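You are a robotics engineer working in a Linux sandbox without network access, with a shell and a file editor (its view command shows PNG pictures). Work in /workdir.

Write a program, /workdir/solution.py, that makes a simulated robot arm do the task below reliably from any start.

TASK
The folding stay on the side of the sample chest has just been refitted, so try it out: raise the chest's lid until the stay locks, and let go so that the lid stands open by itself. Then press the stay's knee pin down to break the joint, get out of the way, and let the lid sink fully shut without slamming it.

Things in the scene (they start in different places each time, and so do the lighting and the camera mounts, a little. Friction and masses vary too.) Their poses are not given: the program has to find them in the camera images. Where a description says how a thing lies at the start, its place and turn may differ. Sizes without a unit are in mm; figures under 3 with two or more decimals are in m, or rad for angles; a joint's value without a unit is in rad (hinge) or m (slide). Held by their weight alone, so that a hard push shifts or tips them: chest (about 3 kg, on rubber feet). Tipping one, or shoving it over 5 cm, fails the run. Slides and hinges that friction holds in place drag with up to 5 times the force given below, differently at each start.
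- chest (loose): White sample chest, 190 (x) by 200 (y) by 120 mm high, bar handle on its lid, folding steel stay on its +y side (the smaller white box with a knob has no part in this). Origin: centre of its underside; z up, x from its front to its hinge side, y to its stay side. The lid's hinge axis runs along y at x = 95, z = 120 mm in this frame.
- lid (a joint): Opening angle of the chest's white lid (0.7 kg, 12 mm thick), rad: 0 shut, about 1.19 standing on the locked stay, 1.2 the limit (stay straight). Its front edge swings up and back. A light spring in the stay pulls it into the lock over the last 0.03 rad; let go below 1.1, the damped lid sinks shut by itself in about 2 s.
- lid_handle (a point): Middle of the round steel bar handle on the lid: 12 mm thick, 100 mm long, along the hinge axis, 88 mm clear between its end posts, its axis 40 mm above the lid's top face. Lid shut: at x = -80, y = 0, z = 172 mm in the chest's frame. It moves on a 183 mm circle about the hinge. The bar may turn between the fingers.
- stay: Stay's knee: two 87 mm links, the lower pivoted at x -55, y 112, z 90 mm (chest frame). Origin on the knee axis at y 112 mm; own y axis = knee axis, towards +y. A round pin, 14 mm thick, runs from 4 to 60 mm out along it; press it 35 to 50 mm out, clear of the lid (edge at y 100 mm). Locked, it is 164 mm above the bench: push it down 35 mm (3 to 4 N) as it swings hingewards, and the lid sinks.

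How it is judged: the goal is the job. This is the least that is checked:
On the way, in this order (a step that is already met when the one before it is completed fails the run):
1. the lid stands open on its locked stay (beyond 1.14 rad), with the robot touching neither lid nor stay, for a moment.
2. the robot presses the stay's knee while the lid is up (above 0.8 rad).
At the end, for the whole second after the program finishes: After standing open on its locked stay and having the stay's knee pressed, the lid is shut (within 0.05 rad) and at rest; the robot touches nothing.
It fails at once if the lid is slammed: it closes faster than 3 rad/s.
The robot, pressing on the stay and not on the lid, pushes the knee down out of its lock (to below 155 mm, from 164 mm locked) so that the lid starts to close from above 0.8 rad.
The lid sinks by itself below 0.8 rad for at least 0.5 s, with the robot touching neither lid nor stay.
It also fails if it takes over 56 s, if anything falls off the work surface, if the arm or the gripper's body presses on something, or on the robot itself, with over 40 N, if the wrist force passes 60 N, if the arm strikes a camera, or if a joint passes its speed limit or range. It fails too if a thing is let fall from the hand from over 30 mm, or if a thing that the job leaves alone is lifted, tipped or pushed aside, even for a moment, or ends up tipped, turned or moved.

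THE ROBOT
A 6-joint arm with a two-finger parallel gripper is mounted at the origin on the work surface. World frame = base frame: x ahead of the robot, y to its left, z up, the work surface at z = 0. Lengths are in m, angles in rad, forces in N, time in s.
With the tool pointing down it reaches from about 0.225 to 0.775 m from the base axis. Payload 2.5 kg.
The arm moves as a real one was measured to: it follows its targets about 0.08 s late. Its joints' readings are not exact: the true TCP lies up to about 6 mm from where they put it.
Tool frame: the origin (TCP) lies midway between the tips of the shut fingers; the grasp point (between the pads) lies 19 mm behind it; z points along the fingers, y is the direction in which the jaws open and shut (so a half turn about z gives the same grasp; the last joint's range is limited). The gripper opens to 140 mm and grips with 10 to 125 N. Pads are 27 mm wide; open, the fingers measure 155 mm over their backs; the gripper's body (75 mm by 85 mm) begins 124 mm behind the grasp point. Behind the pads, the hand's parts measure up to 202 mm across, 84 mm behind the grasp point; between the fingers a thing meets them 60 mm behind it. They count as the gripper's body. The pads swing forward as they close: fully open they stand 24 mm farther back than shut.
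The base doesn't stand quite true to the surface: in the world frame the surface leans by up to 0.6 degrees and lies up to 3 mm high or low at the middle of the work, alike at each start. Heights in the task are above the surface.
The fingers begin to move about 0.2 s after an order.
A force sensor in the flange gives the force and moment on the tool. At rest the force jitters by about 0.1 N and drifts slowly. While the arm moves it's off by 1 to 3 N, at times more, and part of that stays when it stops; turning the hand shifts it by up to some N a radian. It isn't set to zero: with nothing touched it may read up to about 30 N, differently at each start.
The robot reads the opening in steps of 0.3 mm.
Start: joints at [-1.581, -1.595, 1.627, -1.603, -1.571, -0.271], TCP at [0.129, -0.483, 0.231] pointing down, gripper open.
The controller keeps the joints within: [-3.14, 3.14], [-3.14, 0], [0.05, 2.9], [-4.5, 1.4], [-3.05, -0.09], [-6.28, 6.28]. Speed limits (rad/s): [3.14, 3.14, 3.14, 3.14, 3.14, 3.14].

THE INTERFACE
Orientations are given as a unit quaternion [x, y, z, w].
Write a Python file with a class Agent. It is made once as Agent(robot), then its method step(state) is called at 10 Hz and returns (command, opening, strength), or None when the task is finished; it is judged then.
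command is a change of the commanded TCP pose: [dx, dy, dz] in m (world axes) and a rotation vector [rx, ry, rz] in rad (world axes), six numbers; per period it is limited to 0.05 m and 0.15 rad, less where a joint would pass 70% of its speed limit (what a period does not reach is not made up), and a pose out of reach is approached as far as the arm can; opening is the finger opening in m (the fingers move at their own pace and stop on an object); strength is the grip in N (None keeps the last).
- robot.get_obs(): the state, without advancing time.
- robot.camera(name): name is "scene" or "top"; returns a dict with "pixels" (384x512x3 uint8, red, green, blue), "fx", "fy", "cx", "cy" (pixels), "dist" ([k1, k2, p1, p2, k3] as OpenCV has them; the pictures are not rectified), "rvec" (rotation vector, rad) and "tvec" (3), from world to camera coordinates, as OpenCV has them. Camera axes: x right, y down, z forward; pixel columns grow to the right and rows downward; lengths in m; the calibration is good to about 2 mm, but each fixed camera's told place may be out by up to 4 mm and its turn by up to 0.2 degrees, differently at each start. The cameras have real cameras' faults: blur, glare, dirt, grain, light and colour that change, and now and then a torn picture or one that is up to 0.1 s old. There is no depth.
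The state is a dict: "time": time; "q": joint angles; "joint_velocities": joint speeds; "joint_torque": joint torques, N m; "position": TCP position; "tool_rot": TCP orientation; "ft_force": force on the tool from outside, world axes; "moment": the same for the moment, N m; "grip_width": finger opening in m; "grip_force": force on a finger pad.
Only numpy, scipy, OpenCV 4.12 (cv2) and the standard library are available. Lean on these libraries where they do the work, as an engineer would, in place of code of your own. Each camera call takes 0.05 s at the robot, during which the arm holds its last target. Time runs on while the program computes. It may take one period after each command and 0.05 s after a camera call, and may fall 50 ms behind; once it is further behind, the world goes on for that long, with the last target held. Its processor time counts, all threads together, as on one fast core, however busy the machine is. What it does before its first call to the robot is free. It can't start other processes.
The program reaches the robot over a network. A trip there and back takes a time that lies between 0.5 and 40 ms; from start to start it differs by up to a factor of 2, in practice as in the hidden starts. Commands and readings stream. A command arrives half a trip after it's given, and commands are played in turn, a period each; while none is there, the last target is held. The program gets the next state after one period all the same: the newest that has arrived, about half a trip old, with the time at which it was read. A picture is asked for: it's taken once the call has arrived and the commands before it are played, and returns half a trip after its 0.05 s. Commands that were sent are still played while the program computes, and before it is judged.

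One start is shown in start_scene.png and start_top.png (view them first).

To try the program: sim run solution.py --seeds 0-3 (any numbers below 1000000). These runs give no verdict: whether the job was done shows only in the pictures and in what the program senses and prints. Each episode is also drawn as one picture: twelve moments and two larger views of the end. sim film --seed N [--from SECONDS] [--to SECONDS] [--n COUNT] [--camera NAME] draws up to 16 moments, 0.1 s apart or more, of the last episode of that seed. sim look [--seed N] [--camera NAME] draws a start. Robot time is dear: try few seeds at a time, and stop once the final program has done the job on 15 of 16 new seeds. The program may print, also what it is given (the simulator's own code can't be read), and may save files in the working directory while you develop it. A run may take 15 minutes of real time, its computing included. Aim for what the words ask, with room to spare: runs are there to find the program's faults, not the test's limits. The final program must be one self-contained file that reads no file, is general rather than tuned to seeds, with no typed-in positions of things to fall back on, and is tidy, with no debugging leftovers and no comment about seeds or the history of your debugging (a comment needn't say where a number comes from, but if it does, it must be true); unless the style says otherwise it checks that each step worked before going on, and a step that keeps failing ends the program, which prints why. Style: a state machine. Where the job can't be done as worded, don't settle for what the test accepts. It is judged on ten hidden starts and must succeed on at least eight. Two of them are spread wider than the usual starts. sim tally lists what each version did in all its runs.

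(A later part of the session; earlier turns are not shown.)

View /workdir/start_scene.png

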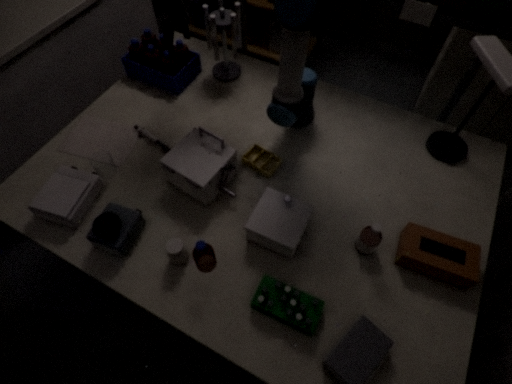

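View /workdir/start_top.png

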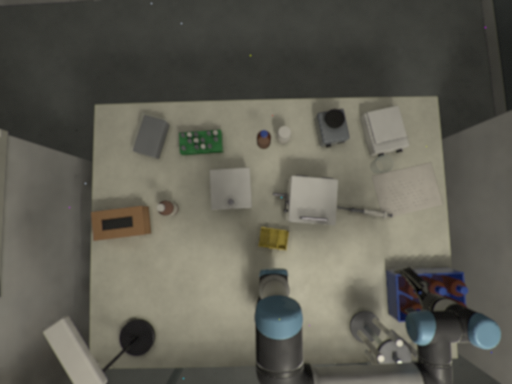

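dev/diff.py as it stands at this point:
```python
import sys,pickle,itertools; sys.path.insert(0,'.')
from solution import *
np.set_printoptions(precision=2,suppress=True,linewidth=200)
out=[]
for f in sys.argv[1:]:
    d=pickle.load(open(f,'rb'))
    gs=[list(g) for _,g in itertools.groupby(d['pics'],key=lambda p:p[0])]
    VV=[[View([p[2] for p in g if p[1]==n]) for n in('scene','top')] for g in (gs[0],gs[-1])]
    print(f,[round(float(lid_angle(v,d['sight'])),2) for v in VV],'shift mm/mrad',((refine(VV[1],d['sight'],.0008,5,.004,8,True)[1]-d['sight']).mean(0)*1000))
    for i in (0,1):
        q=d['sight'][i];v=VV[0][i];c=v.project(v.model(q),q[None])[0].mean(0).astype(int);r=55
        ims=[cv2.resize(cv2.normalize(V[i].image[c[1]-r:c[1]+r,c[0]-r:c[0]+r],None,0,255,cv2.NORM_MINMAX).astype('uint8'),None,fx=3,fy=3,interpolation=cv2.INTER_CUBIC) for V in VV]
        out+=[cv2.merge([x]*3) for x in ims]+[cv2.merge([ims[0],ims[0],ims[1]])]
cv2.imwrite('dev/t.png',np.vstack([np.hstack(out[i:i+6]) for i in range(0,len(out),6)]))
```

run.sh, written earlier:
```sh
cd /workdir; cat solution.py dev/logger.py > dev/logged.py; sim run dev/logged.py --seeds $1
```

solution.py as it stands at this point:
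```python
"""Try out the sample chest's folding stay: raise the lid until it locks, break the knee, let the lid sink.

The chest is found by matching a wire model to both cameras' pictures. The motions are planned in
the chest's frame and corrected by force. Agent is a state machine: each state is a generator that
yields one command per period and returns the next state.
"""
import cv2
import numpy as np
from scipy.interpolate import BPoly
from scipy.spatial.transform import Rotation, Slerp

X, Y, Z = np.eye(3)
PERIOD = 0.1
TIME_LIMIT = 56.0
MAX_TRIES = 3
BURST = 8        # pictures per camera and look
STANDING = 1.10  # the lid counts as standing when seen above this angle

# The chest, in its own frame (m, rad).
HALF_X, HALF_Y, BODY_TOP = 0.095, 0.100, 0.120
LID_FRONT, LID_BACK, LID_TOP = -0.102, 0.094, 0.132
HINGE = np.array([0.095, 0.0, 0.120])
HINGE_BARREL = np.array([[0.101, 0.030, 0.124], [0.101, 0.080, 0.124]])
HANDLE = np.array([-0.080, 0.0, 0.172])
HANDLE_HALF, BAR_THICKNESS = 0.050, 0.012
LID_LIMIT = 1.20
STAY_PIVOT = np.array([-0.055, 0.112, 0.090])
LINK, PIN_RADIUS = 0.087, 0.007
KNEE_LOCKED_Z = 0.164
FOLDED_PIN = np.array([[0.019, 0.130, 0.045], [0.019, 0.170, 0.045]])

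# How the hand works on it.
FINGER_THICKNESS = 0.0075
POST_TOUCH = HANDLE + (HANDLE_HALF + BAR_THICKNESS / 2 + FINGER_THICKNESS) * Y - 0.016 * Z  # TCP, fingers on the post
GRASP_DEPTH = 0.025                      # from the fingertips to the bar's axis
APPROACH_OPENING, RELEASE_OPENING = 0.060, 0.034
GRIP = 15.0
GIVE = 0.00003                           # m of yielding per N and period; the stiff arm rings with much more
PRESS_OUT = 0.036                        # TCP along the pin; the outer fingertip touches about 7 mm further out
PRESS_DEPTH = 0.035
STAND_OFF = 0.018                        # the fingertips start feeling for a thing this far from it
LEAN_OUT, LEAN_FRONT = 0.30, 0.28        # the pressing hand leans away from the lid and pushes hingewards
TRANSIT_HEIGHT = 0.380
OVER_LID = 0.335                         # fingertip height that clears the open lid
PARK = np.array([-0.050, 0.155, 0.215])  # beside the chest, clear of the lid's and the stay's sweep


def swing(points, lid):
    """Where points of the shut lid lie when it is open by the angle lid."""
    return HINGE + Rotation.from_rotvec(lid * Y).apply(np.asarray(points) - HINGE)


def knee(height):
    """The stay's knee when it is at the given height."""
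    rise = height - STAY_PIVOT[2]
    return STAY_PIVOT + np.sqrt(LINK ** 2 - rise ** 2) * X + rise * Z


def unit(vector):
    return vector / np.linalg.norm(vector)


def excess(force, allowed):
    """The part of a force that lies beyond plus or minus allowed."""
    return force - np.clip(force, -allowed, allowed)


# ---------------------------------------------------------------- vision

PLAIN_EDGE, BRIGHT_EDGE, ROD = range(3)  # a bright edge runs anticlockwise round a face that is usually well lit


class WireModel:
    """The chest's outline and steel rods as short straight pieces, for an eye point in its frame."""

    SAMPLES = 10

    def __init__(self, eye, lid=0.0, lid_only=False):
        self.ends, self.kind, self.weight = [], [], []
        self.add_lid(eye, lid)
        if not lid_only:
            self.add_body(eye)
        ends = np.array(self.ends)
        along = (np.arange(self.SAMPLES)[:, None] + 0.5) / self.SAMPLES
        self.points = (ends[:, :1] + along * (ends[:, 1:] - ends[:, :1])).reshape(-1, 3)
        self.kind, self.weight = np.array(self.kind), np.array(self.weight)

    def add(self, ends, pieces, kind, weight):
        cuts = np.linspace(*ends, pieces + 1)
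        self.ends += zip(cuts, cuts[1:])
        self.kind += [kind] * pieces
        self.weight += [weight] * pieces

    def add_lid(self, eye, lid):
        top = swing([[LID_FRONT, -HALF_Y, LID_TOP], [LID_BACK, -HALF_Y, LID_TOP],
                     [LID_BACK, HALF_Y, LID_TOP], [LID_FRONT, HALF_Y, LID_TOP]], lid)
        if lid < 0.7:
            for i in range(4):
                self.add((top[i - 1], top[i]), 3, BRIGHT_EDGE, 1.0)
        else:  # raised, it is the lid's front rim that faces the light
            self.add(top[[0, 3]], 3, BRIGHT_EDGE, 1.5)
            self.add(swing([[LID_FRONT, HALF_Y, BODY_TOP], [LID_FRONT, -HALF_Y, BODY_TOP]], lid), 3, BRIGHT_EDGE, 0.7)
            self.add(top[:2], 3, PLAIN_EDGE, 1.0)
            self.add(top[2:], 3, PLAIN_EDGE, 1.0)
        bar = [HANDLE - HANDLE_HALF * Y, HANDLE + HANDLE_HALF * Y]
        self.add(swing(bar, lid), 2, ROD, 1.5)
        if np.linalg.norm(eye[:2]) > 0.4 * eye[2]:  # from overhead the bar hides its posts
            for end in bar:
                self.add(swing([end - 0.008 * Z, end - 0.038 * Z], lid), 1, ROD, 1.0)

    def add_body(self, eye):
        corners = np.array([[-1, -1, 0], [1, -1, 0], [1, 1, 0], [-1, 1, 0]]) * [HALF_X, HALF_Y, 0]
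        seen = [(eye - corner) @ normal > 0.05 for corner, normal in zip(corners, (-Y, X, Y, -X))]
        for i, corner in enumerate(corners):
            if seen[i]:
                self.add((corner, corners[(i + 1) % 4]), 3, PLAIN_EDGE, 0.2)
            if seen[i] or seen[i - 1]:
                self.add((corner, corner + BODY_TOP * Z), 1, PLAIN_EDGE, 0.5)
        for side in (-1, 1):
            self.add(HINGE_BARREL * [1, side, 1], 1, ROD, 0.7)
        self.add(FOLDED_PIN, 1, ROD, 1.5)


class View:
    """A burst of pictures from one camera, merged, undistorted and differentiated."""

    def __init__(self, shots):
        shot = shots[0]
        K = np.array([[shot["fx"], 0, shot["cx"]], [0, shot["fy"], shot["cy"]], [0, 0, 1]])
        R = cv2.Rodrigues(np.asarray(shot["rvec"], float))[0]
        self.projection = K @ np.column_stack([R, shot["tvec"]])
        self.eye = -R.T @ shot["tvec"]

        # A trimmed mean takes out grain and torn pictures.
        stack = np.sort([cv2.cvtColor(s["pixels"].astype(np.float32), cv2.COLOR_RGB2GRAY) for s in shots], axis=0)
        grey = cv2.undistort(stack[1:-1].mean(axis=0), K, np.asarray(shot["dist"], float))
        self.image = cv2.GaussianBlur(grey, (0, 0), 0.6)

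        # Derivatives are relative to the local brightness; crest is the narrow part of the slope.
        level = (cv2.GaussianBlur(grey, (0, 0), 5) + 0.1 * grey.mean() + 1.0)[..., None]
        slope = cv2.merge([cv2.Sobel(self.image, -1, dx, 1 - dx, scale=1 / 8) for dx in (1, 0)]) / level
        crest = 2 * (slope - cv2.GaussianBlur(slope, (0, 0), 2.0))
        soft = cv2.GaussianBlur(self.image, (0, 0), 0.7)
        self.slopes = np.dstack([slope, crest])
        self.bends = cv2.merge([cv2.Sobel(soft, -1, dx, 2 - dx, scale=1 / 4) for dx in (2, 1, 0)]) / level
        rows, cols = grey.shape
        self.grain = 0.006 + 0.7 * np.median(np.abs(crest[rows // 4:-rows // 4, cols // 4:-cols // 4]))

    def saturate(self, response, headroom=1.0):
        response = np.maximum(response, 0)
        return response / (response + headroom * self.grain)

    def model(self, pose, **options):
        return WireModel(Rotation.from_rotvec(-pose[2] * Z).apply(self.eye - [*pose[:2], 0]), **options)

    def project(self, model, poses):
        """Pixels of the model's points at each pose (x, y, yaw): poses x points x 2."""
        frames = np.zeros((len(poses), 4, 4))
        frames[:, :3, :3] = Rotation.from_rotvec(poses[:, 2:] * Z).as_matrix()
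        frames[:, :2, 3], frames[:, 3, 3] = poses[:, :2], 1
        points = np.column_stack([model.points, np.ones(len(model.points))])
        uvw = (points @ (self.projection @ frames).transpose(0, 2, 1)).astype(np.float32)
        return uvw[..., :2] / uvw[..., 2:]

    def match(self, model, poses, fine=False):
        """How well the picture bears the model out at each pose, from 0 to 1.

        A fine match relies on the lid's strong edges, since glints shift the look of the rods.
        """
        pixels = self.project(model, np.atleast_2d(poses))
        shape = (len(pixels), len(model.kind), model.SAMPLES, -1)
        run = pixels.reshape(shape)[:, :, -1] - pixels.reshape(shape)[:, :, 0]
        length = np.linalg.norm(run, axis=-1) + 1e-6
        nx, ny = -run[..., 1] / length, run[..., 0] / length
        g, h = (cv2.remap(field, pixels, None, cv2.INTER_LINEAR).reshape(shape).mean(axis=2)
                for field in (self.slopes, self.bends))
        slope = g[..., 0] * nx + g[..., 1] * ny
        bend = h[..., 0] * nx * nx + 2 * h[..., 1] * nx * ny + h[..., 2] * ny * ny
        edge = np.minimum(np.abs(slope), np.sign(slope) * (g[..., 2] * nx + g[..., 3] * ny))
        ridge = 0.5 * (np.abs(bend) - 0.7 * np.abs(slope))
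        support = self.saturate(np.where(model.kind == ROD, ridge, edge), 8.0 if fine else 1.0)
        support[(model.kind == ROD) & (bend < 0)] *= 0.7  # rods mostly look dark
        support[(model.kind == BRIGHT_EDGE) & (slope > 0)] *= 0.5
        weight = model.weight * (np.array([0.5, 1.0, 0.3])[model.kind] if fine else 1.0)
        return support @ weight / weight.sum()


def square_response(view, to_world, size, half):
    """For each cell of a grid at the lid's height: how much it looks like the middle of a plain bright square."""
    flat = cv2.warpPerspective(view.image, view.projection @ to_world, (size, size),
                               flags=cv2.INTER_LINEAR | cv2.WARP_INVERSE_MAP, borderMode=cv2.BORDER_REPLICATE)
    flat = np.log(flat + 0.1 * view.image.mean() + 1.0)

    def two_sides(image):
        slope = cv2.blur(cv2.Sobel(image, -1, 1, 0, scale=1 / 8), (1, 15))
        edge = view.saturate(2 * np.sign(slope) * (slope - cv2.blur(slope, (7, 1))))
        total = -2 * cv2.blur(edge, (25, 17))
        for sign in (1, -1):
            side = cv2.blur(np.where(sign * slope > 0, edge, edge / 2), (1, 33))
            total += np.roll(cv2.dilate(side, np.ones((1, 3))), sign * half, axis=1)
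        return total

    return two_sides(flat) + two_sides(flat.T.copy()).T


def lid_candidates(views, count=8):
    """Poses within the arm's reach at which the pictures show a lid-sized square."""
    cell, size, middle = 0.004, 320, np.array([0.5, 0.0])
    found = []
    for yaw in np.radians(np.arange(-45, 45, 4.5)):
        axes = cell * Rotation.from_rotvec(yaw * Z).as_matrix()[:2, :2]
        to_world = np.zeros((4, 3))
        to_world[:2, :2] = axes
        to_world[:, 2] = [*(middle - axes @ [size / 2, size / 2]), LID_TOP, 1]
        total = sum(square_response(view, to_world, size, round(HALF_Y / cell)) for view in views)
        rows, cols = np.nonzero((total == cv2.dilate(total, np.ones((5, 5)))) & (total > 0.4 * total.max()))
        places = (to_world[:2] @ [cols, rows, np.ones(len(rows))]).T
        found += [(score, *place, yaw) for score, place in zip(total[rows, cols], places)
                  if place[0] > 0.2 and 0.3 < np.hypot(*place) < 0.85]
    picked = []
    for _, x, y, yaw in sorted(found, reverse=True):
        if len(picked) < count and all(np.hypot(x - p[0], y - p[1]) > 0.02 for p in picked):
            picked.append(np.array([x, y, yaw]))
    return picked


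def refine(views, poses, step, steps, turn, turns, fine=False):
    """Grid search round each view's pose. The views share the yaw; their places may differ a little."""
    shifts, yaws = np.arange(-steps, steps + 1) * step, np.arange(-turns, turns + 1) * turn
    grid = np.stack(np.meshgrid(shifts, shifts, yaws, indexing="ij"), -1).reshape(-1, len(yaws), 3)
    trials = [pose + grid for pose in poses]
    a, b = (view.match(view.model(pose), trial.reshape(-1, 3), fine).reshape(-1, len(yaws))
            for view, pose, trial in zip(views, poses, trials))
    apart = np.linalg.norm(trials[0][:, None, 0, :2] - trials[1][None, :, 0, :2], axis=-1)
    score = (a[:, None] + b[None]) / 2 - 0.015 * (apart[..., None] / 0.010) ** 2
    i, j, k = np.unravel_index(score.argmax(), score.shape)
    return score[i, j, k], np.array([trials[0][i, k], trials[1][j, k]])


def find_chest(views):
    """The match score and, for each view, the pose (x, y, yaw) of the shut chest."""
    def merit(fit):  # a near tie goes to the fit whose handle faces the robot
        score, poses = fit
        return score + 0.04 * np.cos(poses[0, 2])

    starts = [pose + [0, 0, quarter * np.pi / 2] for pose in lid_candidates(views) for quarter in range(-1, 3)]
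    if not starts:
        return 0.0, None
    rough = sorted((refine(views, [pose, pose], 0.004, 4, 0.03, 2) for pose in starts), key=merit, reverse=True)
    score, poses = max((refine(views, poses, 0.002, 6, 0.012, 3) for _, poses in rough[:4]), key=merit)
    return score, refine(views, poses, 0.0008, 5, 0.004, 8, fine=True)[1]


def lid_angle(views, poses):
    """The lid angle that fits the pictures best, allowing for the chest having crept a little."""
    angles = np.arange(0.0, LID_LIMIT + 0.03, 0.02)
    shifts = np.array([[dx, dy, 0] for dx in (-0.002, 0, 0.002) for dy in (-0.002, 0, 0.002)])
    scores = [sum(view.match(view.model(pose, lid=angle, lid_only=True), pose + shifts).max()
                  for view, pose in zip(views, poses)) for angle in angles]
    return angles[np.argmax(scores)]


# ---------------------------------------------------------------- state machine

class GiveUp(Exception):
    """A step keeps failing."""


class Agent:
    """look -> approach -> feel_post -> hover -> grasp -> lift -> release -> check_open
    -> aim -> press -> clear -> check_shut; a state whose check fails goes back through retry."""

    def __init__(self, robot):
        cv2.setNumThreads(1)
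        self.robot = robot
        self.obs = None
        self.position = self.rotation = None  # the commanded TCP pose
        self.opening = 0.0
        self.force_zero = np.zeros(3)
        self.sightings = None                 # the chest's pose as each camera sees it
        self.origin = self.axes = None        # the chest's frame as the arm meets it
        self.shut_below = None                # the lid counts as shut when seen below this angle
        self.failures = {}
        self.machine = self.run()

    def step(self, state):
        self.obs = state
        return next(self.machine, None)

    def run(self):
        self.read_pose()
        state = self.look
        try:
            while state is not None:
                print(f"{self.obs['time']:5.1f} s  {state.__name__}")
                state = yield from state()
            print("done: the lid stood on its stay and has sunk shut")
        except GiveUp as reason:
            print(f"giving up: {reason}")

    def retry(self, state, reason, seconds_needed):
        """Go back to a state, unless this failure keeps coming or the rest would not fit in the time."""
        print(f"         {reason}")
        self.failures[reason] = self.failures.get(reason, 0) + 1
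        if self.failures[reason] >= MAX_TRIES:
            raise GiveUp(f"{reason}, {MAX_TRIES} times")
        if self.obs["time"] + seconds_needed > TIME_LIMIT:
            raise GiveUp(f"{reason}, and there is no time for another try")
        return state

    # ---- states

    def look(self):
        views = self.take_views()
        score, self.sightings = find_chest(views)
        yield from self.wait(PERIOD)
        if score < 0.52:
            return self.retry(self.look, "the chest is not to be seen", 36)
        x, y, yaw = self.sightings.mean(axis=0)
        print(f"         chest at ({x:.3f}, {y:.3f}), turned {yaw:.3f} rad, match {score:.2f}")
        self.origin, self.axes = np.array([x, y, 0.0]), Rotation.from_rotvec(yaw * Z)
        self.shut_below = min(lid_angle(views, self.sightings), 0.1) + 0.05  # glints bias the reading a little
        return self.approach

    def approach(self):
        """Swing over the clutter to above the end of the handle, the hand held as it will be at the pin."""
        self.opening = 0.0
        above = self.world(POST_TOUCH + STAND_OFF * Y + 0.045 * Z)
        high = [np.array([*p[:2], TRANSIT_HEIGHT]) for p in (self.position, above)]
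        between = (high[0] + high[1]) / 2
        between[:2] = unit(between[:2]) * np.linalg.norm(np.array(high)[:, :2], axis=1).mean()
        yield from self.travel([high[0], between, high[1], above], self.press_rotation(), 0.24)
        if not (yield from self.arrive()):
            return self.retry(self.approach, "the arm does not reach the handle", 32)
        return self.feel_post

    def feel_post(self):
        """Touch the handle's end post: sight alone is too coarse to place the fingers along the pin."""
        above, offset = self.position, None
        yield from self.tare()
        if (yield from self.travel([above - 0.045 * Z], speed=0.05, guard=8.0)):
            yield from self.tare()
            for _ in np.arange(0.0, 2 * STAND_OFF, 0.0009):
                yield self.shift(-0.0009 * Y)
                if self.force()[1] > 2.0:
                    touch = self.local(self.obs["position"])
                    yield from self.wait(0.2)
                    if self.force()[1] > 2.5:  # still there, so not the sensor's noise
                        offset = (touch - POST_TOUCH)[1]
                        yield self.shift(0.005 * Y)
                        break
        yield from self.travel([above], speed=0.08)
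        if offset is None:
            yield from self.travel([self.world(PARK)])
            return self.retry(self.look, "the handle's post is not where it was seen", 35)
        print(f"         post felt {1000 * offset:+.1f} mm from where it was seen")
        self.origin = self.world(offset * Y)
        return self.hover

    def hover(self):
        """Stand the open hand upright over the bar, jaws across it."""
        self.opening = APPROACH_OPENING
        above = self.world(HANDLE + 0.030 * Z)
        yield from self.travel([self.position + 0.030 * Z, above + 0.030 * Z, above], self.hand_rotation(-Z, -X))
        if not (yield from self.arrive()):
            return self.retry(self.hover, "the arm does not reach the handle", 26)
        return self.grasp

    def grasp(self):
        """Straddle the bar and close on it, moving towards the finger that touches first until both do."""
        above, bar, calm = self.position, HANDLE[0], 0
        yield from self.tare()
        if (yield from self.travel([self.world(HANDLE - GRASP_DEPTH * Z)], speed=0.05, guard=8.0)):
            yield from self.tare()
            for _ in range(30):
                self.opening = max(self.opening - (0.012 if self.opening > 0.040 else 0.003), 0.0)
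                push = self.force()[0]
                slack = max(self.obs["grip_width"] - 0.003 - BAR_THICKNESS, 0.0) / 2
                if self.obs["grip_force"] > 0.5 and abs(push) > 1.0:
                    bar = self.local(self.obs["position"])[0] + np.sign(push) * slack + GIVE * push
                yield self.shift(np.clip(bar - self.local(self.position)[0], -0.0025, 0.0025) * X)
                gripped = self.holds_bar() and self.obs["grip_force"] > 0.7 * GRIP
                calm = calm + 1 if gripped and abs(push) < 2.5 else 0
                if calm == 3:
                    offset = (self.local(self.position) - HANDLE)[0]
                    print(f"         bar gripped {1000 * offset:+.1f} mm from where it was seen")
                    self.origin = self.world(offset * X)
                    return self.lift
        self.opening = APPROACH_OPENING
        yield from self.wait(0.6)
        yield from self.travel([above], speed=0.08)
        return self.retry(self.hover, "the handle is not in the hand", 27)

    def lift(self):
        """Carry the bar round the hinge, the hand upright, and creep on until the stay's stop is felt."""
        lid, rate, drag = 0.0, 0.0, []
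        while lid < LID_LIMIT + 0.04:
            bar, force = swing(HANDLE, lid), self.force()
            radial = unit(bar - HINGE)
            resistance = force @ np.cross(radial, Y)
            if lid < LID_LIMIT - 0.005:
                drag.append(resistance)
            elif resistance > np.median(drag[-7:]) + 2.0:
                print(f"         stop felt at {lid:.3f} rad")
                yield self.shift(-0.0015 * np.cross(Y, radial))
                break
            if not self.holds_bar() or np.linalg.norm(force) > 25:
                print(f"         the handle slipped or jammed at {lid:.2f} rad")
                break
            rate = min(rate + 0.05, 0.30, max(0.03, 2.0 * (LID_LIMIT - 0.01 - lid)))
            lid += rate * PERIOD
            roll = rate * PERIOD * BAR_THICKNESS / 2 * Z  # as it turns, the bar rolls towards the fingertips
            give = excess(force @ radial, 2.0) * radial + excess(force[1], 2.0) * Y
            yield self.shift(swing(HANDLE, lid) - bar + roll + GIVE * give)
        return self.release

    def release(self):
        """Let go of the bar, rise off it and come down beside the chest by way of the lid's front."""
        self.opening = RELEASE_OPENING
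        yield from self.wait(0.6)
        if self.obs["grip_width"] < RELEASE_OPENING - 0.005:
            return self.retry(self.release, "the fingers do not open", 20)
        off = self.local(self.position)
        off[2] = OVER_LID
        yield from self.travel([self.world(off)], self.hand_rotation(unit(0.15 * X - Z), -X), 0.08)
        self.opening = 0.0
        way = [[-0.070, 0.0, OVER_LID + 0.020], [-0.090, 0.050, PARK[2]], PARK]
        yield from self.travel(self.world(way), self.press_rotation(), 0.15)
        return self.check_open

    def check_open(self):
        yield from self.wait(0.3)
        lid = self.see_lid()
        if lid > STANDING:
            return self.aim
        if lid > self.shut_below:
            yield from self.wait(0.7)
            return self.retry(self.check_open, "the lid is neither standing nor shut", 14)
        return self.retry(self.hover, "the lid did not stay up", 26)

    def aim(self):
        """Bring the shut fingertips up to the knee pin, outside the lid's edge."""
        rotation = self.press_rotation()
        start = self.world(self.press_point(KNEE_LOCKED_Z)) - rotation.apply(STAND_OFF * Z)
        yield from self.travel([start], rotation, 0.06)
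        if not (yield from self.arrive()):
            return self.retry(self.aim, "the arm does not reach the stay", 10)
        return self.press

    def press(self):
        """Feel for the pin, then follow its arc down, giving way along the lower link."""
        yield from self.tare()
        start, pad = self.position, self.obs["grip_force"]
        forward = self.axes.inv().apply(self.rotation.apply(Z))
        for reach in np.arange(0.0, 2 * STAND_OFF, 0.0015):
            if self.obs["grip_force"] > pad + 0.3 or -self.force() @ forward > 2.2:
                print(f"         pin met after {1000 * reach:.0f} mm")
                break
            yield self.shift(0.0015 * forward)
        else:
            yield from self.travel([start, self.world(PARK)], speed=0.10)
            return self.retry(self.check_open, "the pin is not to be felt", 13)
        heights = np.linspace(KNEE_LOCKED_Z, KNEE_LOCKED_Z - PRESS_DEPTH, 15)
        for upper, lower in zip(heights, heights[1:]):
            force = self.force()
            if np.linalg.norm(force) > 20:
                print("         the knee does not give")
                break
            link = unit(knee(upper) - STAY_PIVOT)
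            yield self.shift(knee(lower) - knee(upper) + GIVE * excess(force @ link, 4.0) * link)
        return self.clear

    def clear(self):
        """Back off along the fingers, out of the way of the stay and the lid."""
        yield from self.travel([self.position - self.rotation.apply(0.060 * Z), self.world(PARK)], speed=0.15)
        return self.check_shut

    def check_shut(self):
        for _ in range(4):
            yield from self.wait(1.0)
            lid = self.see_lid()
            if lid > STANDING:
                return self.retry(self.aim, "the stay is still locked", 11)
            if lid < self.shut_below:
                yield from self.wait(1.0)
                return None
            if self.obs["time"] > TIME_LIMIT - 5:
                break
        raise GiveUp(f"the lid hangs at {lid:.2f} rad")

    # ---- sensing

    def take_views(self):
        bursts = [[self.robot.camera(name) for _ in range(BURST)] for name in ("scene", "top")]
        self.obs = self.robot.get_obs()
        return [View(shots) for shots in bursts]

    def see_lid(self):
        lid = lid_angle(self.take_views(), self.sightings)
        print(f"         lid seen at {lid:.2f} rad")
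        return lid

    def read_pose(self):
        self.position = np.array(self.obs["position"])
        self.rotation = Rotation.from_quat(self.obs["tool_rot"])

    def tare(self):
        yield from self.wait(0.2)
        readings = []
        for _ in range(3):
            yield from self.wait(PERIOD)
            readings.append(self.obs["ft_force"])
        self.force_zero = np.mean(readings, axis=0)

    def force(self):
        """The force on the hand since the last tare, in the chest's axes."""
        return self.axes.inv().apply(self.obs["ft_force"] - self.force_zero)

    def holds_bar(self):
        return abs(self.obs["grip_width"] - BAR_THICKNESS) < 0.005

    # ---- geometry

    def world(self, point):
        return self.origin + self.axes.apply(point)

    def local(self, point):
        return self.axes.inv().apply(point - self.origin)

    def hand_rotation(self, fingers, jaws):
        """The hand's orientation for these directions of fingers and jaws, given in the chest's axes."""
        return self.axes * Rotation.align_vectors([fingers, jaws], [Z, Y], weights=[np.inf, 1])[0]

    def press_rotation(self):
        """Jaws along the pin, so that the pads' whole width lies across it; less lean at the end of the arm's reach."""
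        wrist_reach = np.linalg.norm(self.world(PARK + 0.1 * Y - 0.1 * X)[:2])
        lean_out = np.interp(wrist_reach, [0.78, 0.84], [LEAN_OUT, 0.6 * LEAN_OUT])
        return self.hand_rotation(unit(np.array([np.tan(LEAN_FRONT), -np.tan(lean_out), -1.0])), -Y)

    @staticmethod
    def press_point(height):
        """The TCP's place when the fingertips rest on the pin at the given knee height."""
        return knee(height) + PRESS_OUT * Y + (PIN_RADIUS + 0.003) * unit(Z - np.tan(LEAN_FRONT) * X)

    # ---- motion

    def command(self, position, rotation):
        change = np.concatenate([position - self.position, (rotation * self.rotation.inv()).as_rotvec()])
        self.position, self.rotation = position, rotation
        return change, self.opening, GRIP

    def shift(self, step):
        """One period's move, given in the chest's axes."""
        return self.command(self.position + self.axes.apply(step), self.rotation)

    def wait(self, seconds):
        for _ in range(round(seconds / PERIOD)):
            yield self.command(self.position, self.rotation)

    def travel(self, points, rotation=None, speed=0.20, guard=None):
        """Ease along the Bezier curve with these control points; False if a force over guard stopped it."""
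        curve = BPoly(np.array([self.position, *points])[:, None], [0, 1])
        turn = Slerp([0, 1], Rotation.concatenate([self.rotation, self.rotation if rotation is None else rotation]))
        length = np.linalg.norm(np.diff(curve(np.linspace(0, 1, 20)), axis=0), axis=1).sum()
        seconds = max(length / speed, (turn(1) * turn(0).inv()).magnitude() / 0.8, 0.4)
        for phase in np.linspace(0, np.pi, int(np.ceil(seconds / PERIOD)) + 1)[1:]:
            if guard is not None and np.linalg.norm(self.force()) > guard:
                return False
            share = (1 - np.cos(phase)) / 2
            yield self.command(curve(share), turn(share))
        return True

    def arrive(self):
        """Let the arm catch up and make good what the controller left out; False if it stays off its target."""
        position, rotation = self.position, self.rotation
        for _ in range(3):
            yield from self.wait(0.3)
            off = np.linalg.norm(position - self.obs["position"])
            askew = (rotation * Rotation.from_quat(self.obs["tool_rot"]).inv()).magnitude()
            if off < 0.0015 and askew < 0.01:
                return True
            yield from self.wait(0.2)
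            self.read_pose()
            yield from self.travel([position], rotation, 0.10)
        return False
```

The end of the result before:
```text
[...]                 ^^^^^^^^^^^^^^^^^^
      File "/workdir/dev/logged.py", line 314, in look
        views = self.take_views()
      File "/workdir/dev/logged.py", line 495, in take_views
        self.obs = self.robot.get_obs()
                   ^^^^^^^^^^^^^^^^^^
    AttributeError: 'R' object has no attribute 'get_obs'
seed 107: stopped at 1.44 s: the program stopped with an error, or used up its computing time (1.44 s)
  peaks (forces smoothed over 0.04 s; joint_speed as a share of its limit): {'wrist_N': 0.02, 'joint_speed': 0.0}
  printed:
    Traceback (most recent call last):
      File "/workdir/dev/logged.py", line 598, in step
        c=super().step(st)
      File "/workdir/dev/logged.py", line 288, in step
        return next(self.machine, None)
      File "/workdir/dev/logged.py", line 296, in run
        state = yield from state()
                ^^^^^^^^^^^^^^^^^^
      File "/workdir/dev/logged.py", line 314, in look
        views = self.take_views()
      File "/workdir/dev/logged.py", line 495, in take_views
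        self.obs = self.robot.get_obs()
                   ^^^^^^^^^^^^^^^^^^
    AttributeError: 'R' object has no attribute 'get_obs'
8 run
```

```bash
cd /workdir; sed -i 's/        class R:/        class R:\n            def get_obs(_): return r.get_obs()/' dev/logger.py; mkdir -p dev/old; mv dev/r_*.pkl dev/old/; md5sum solution.py; bash dev/run.sh 100-103 | grep -vE "^ +[0-9.]+ s  |drawn"
```

```text
63389f4d8723b4d10b8a30652fafc985  solution.py
seed 100: ran (37.6 s, 1.16 s of it while the program computed)
  peaks (forces smoothed over 0.04 s; joint_speed as a share of its limit): {'wrist_N': 12.24, 'joint_speed': 0.44}
  printed:
             chest at (0.575, 0.176), turned -0.576 rad, match 0.71
             post felt +5.0 mm from where it was seen
             bar gripped +1.3 mm from where it was seen
             stop felt at 1.207 rad
             lid seen at 1.18 rad
             pin met after 18 mm
             lid seen at 0.04 rad
    done: the lid stood on its stay and has sunk shut
    log 785362
seed 101: ran (36.78 s, 1.21 s of it while the program computed)
  peaks (forces smoothed over 0.04 s; joint_speed as a share of its limit): {'wrist_N': 10.59, 'joint_speed': 0.37}
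  printed:
             chest at (0.495, -0.247), turned -0.405 rad, match 0.71
             post felt -1.6 mm from where it was seen
             bar gripped +3.9 mm from where it was seen
             stop felt at 1.204 rad
             lid seen at 1.18 rad
             pin met after 16 mm
             lid seen at 0.06 rad
    done: the lid stood on its stay and has sunk shut
    log 464354
seed 102: ran (38.23 s, 1.13 s of it while the program computed)
  peaks (forces smoothed over 0.04 s; joint_speed as a share of its limit): {'wrist_N': 11.23, 'joint_speed': 0.5}
  printed:
             chest at (0.517, 0.305), turned -0.060 rad, match 0.66
             post felt +2.0 mm from where it was seen
             bar gripped +2.5 mm from where it was seen
             stop felt at 1.207 rad
             lid seen at 1.20 rad
             pin met after 18 mm
             lid seen at 0.00 rad
    done: the lid stood on its stay and has sunk shut
    log 32369
seed 103: ran (43.38 s, 1.48 s of it while the program computed)
  peaks (forces smoothed over 0.04 s; joint_speed as a share of its limit): {'wrist_N': 10.15, 'joint_speed': 0.41}
  printed:
             chest at (0.466, -0.312), turned 0.324 rad, match 0.64
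             post felt -7.9 mm from where it was seen
             bar gripped +1.4 mm from where it was seen
             stop felt at 1.210 rad
             lid seen at 1.20 rad
             pin met after 15 mm
             lid seen at 0.06 rad
             lid seen at 0.06 rad
             lid seen at 0.06 rad
             lid seen at 0.06 rad
    giving up: the lid hangs at 0.06 rad
    log 179406
4 run
```

```bash
cd /workdir; python3 dev/diff.py dev/r_179406.pkl dev/r_464354.pkl dev/r_785362.pkl; cp dev/t.png dev/t2.png; python3 dev/lid.py dev/r_179406.pkl dev/r_464354.pkl
```

View /workdir/dev/t2.png

```text
dev/r_179406.pkl [0.0, 0.06] shift mm/mrad [-0.4  0.4  8. ]
dev/r_464354.pkl [0.02, 0.06] shift mm/mrad [ 2.  -0.8  0. ]
dev/r_785362.pkl [0.02, 0.04] shift mm/mrad [-1.2  0.8  0. ]
dev/r_179406.pkl [1.2, 0.06, 0.06, 0.06, 0.06]
dev/r_464354.pkl [1.18, 0.06]
```

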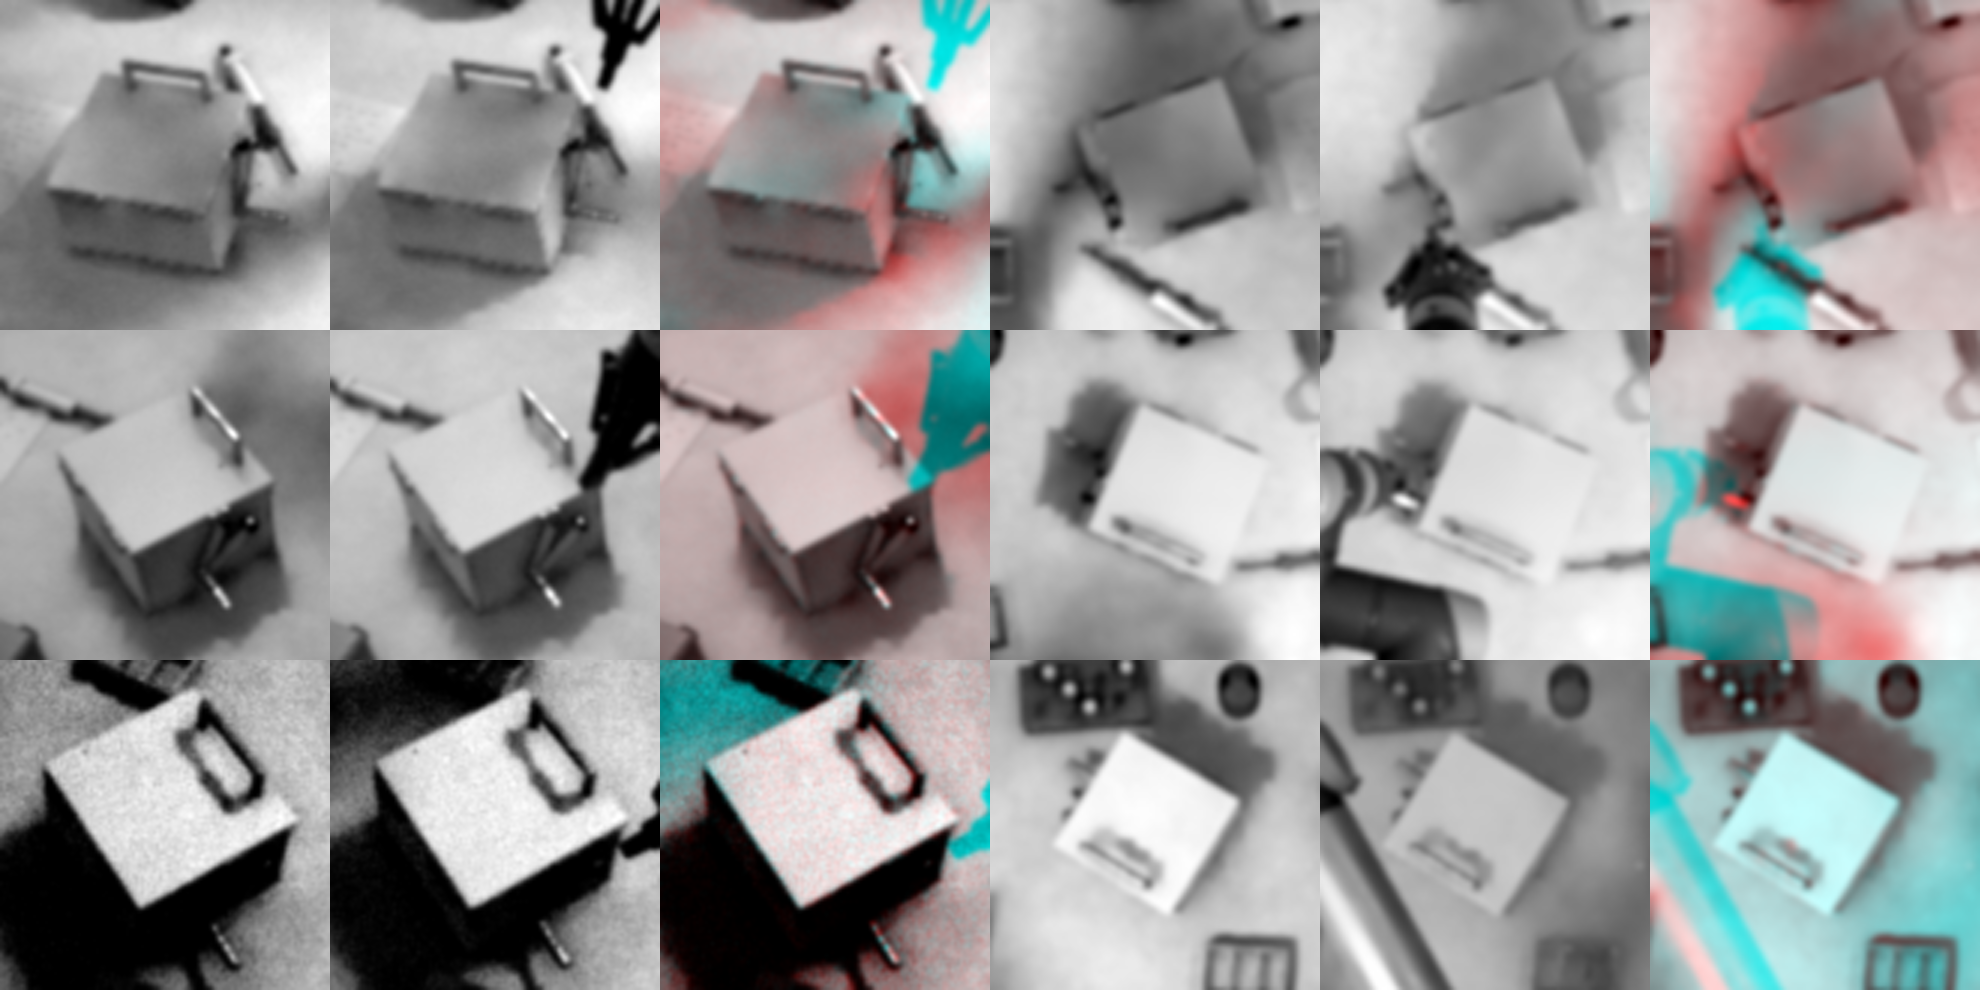

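```bash
cd /workdir; cat > dev/lid2.py <<'E'
import sys,pickle,itertools,glob; sys.path.insert(0,'.')
from solution import *
np.set_printoptions(precision=2,suppress=True,linewidth=220)
D=[]
for f in sorted(glob.glob('dev/r_*.pkl')+glob.glob('dev/old/r_*.pkl')):
    d=pickle.load(open(f,'rb'))
    gs=[list(g) for _,g in itertools.groupby(d['pics'],key=lambda p:p[0])]
    if len(gs)<3: continue
    D.append(([[View([p[2] for p in g if p[1]==n]) for n in('scene','top')] for g in (gs[0],gs[1],gs[-1])],d['sight']))
ang=np.arange(0,1.23,.02)
for sh,fine in itertools.product((0,.001,.002),(False,True)):
    S=np.array([[dx,dy,0] for dx in(-sh,0,sh) for dy in(-sh,0,sh)])
    r=np.array([[ang[np.argmax([sum(v.match(v.model(q,lid=a,lid_only=True),q+S,fine).max() for v,q in zip(vs,P)) for a in ang])] for vs in V] for V,P in D])
    print(sh,fine);print(r.T)
E
python3 dev/lid2.py
```

```text
0 False
[[0.02 0.04 0.02 0.   0.   0.   0.   0.02 0.04 0.02 0.   0.   0.   0.02 0.   0.   0.   0.04]
 [1.18 1.18 1.22 1.2  1.2  1.22 1.2  1.22 1.2  1.2  1.18 1.18 1.18 1.22 1.22 1.2  1.2  1.18]
 [0.02 0.02 0.   0.   0.   0.02 0.   0.02 0.   0.02 0.   0.   0.   0.02 0.04 0.   0.04 0.04]]
0 True
[[0.02 0.   0.   0.   0.   0.   0.   0.   0.04 0.   0.   0.   0.   0.   0.   0.   0.02 0.  ]
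 [1.2  1.2  1.2  1.2  1.22 1.2  1.2  1.2  1.2  1.2  1.2  1.18 1.2  1.22 1.2  1.2  1.2  1.2 ]
 [0.02 0.   0.   0.   0.   0.02 0.   0.   0.02 0.   0.   0.   0.   0.02 0.   0.   0.04 0.  ]]
0.001 False
[[0.04 0.02 0.   0.   0.   0.02 0.   0.02 0.04 0.02 0.   0.   0.   0.06 0.   0.   0.   0.04]
 [1.18 1.22 1.22 1.2  1.2  1.22 1.2  1.18 1.2  1.22 1.18 1.16 1.18 1.22 1.2  1.2  1.2  1.16]
 [0.02 0.02 0.   0.   0.   0.02 0.   0.02 0.   0.04 0.   0.06 0.   0.04 0.04 0.   0.02 0.04]]
0.001 True
[[0.02 0.   0.   0.   0.   0.   0.   0.   0.04 0.   0.   0.   0.   0.   0.   0.   0.02 0.  ]
 [1.2  1.2  1.2  1.2  1.22 1.2  1.2  1.2  1.2  1.2  1.2  1.18 1.2  1.22 1.2  1.2  1.2  1.2 ]
 [0.02 0.02 0.   0.   0.   0.02 0.   0.   0.02 0.   0.   0.   0.   0.02 0.04 0.   0.04 0.  ]]
0.002 False
[[0.04 0.02 0.   0.   0.   0.   0.   0.   0.06 0.02 0.   0.   0.   0.08 0.   0.02 0.02 0.02]
 [1.18 1.22 1.22 1.2  1.2  1.22 1.2  1.18 1.2  1.22 1.18 1.16 1.18 1.22 1.2  1.2  1.18 1.18]
 [0.02 0.02 0.   0.   0.   0.02 0.   0.   0.02 0.   0.   0.   0.   0.06 0.06 0.   0.06 0.04]]
0.002 True
[[0.02 0.   0.   0.   0.   0.   0.   0.   0.02 0.   0.   0.   0.   0.   0.   0.   0.02 0.  ]
 [1.2  1.2  1.2  1.18 1.22 1.2  1.22 1.2  1.2  1.2  1.2  1.18 1.2  1.22 1.2  1.22 1.2  1.2 ]
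 [0.   0.   0.   0.   0.   0.02 0.   0.   0.   0.   0.06 0.   0.   0.04 0.04 0.   0.06 0.  ]]
```

```bash
cd /workdir; python3 - <<'E'
s=open('solution.py').read()
a=s.index('    """The lid angle that fits'); b=s.index("    return angles[np.argmax")
s=s[:a]+'''    """The lid angle that fits the pictures best."""
    angles = np.arange(0.0, LID_LIMIT + 0.03, 0.02)
    scores = [sum(view.match(view.model(pose, lid=angle, lid_only=True), pose, fine=True)[0]
                  for view, pose in zip(views, poses)) for angle in angles]
'''+s[b:]
open('solution.py','w').write(s)
E
mv dev/r_*.pkl dev/old/; md5sum solution.py; bash dev/run.sh 200-207 | grep -vE "^ +[0-9.]+ s  |drawn|printed"; python3 dev/diff.py dev/r_*.pkl
python3 - <<'E'
import pickle,glob,numpy as np
for f in sorted(glob.glob('/workdir/dev/r_*.pkl')):
    L=pickle.load(open(f,'rb'))['log']; P=[l for l in L if l['name'] in('press',) and l['st']['grip_force']>0.15]
    print(f[-10:],'pad contact over knee drop mm',round(1000*(P[0]['loc'][2]-P[-1]['loc'][2]),1),'lift max F',round(max(np.linalg.norm(l['f']) for l in L if l['name']=='lift'),1))
E
```

View /workdir/dev/t.png

```text
e0b3c6b4ad7288efab11e4dd4278c815  solution.py
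seed 200: ran (37.8 s, 1.19 s of it while the program computed)
  peaks (forces smoothed over 0.04 s; joint_speed as a share of its limit): {'wrist_N': 12.55, 'joint_speed': 0.44}
             chest at (0.595, 0.102), turned -0.345 rad, match 0.78
             post felt +4.8 mm from where it was seen
             bar gripped +4.2 mm from where it was seen
             stop felt at 1.207 rad
             lid seen at 1.20 rad
             pin met after 18 mm
             lid seen at 0.00 rad
    done: the lid stood on its stay and has sunk shut
    log 32364
seed 201: ran (38.53 s, 1.18 s of it while the program computed)
  peaks (forces smoothed over 0.04 s; joint_speed as a share of its limit): {'wrist_N': 9.99, 'joint_speed': 0.46}
             chest at (0.540, 0.091), turned -0.324 rad, match 0.70
             post felt +0.5 mm from where it was seen
             bar gripped +2.6 mm from where it was seen
             stop felt at 1.207 rad
             lid seen at 1.18 rad
             pin met after 18 mm
             lid seen at 0.02 rad
    done: the lid stood on its stay and has sunk shut
    log 908371
seed 202: ran (37.39 s, 1.23 s of it while the program computed)
  peaks (forces smoothed over 0.04 s; joint_speed as a share of its limit): {'wrist_N': 13.83, 'joint_speed': 0.33}
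             chest at (0.499, -0.286), turned -0.276 rad, match 0.77
             post felt -2.3 mm from where it was seen
             bar gripped +1.2 mm from where it was seen
             stop felt at 1.207 rad
             lid seen at 1.20 rad
             pin met after 16 mm
             lid seen at 0.00 rad
    done: the lid stood on its stay and has sunk shut
    log 862360
seed 203: ran (38.06 s, 1.14 s of it while the program computed)
  peaks (forces smoothed over 0.04 s; joint_speed as a share of its limit): {'wrist_N': 12.06, 'joint_speed': 0.43}
             chest at (0.566, 0.084), turned -0.483 rad, match 0.64
             post felt +2.2 mm from where it was seen
             bar gripped +2.6 mm from where it was seen
             stop felt at 1.207 rad
             lid seen at 1.20 rad
             pin met after 18 mm
             lid seen at 0.00 rad
    done: the lid stood on its stay and has sunk shut
    log 806367
seed 204: ran (38.61 s, 1.15 s of it while the program computed)
  peaks (forces smoothed over 0.04 s; joint_speed as a share of its limit): {'wrist_N': 7.79, 'joint_speed': 0.53}
             chest at (0.496, 0.326), turned 0.254 rad, match 0.71
             post felt +3.3 mm from where it was seen
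             bar gripped +0.5 mm from where it was seen
             stop felt at 1.204 rad
             lid seen at 1.14 rad
             pin met after 16 mm
             lid seen at 0.00 rad
    done: the lid stood on its stay and has sunk shut
    log 278372
seed 205: ran (38.35 s, 1.19 s of it while the program computed)
  peaks (forces smoothed over 0.04 s; joint_speed as a share of its limit): {'wrist_N': 11.55, 'joint_speed': 0.48}
             chest at (0.513, 0.069), turned -0.214 rad, match 0.61
             post felt -0.5 mm from where it was seen
             bar gripped +2.3 mm from where it was seen
             stop felt at 1.207 rad
             lid seen at 1.16 rad
             pin met after 16 mm
             lid seen at 0.02 rad
    done: the lid stood on its stay and has sunk shut
    log 676370
seed 206: ran (37.83 s, 1.02 s of it while the program computed)
  peaks (forces smoothed over 0.04 s; joint_speed as a share of its limit): {'wrist_N': 10.9, 'joint_speed': 0.53}
             chest at (0.505, 0.293), turned 0.131 rad, match 0.74
             post felt +1.3 mm from where it was seen
             bar gripped +4.0 mm from where it was seen
             stop felt at 1.204 rad
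             lid seen at 1.20 rad
             pin met after 16 mm
             lid seen at 0.00 rad
    done: the lid stood on its stay and has sunk shut
    log 925365
seed 207: ran (38.46 s, 1.1 s of it while the program computed)
  peaks (forces smoothed over 0.04 s; joint_speed as a share of its limit): {'wrist_N': 12.4, 'joint_speed': 0.55}
             chest at (0.478, 0.155), turned 0.348 rad, match 0.74
             post felt -2.4 mm from where it was seen
             bar gripped +6.4 mm from where it was seen
             stop felt at 1.204 rad
             lid seen at 1.20 rad
             pin met after 16 mm
             lid seen at 0.02 rad
    done: the lid stood on its stay and has sunk shut
    log 545371
8 run
dev/r_278372.pkl [0.0, 0.0] shift mm/mrad [-0.4  0.   0. ]
dev/r_32364.pkl [0.02, 0.0] shift mm/mrad [-0.8  0.8  4. ]
dev/r_545371.pkl [0.0, 0.02] shift mm/mrad [-2.8 -1.2 -4. ]
dev/r_676370.pkl [0.02, 0.02] shift mm/mrad [-2.4 -0.8  0. ]
dev/r_806367.pkl [0.02, 0.0] shift mm/mrad [ 0.4  0.4 -4. ]
dev/r_862360.pkl [0.0, 0.0] shift mm/mrad [ -3.2   0.  -12. ]
dev/r_908371.pkl [0.02, 0.02] shift mm/mrad [-2.  0.  0.]
dev/r_925365.pkl [0.0, 0.0] shift mm/mrad [-0.8 -1.6  0. ]
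278372.pkl pad contact over knee drop mm 16.2 lift max F 7.2
_32364.pkl pad contact over knee drop mm 16.4 lift max F 7.7
545371.pkl pad contact over knee drop mm 13.7 lift max F 8.1
676370.pkl pad contact over knee drop mm 13.7 lift max F 6.9
806367.pkl pad contact over knee drop mm 13.9 lift max F 8.1
862360.pkl pad contact over knee drop mm 13.7 lift max F 8.2
908371.pkl pad contact over knee drop mm 13.9 lift max F 7.7
925365.pkl pad contact over knee drop mm 11.4 lift max F 7.9
```

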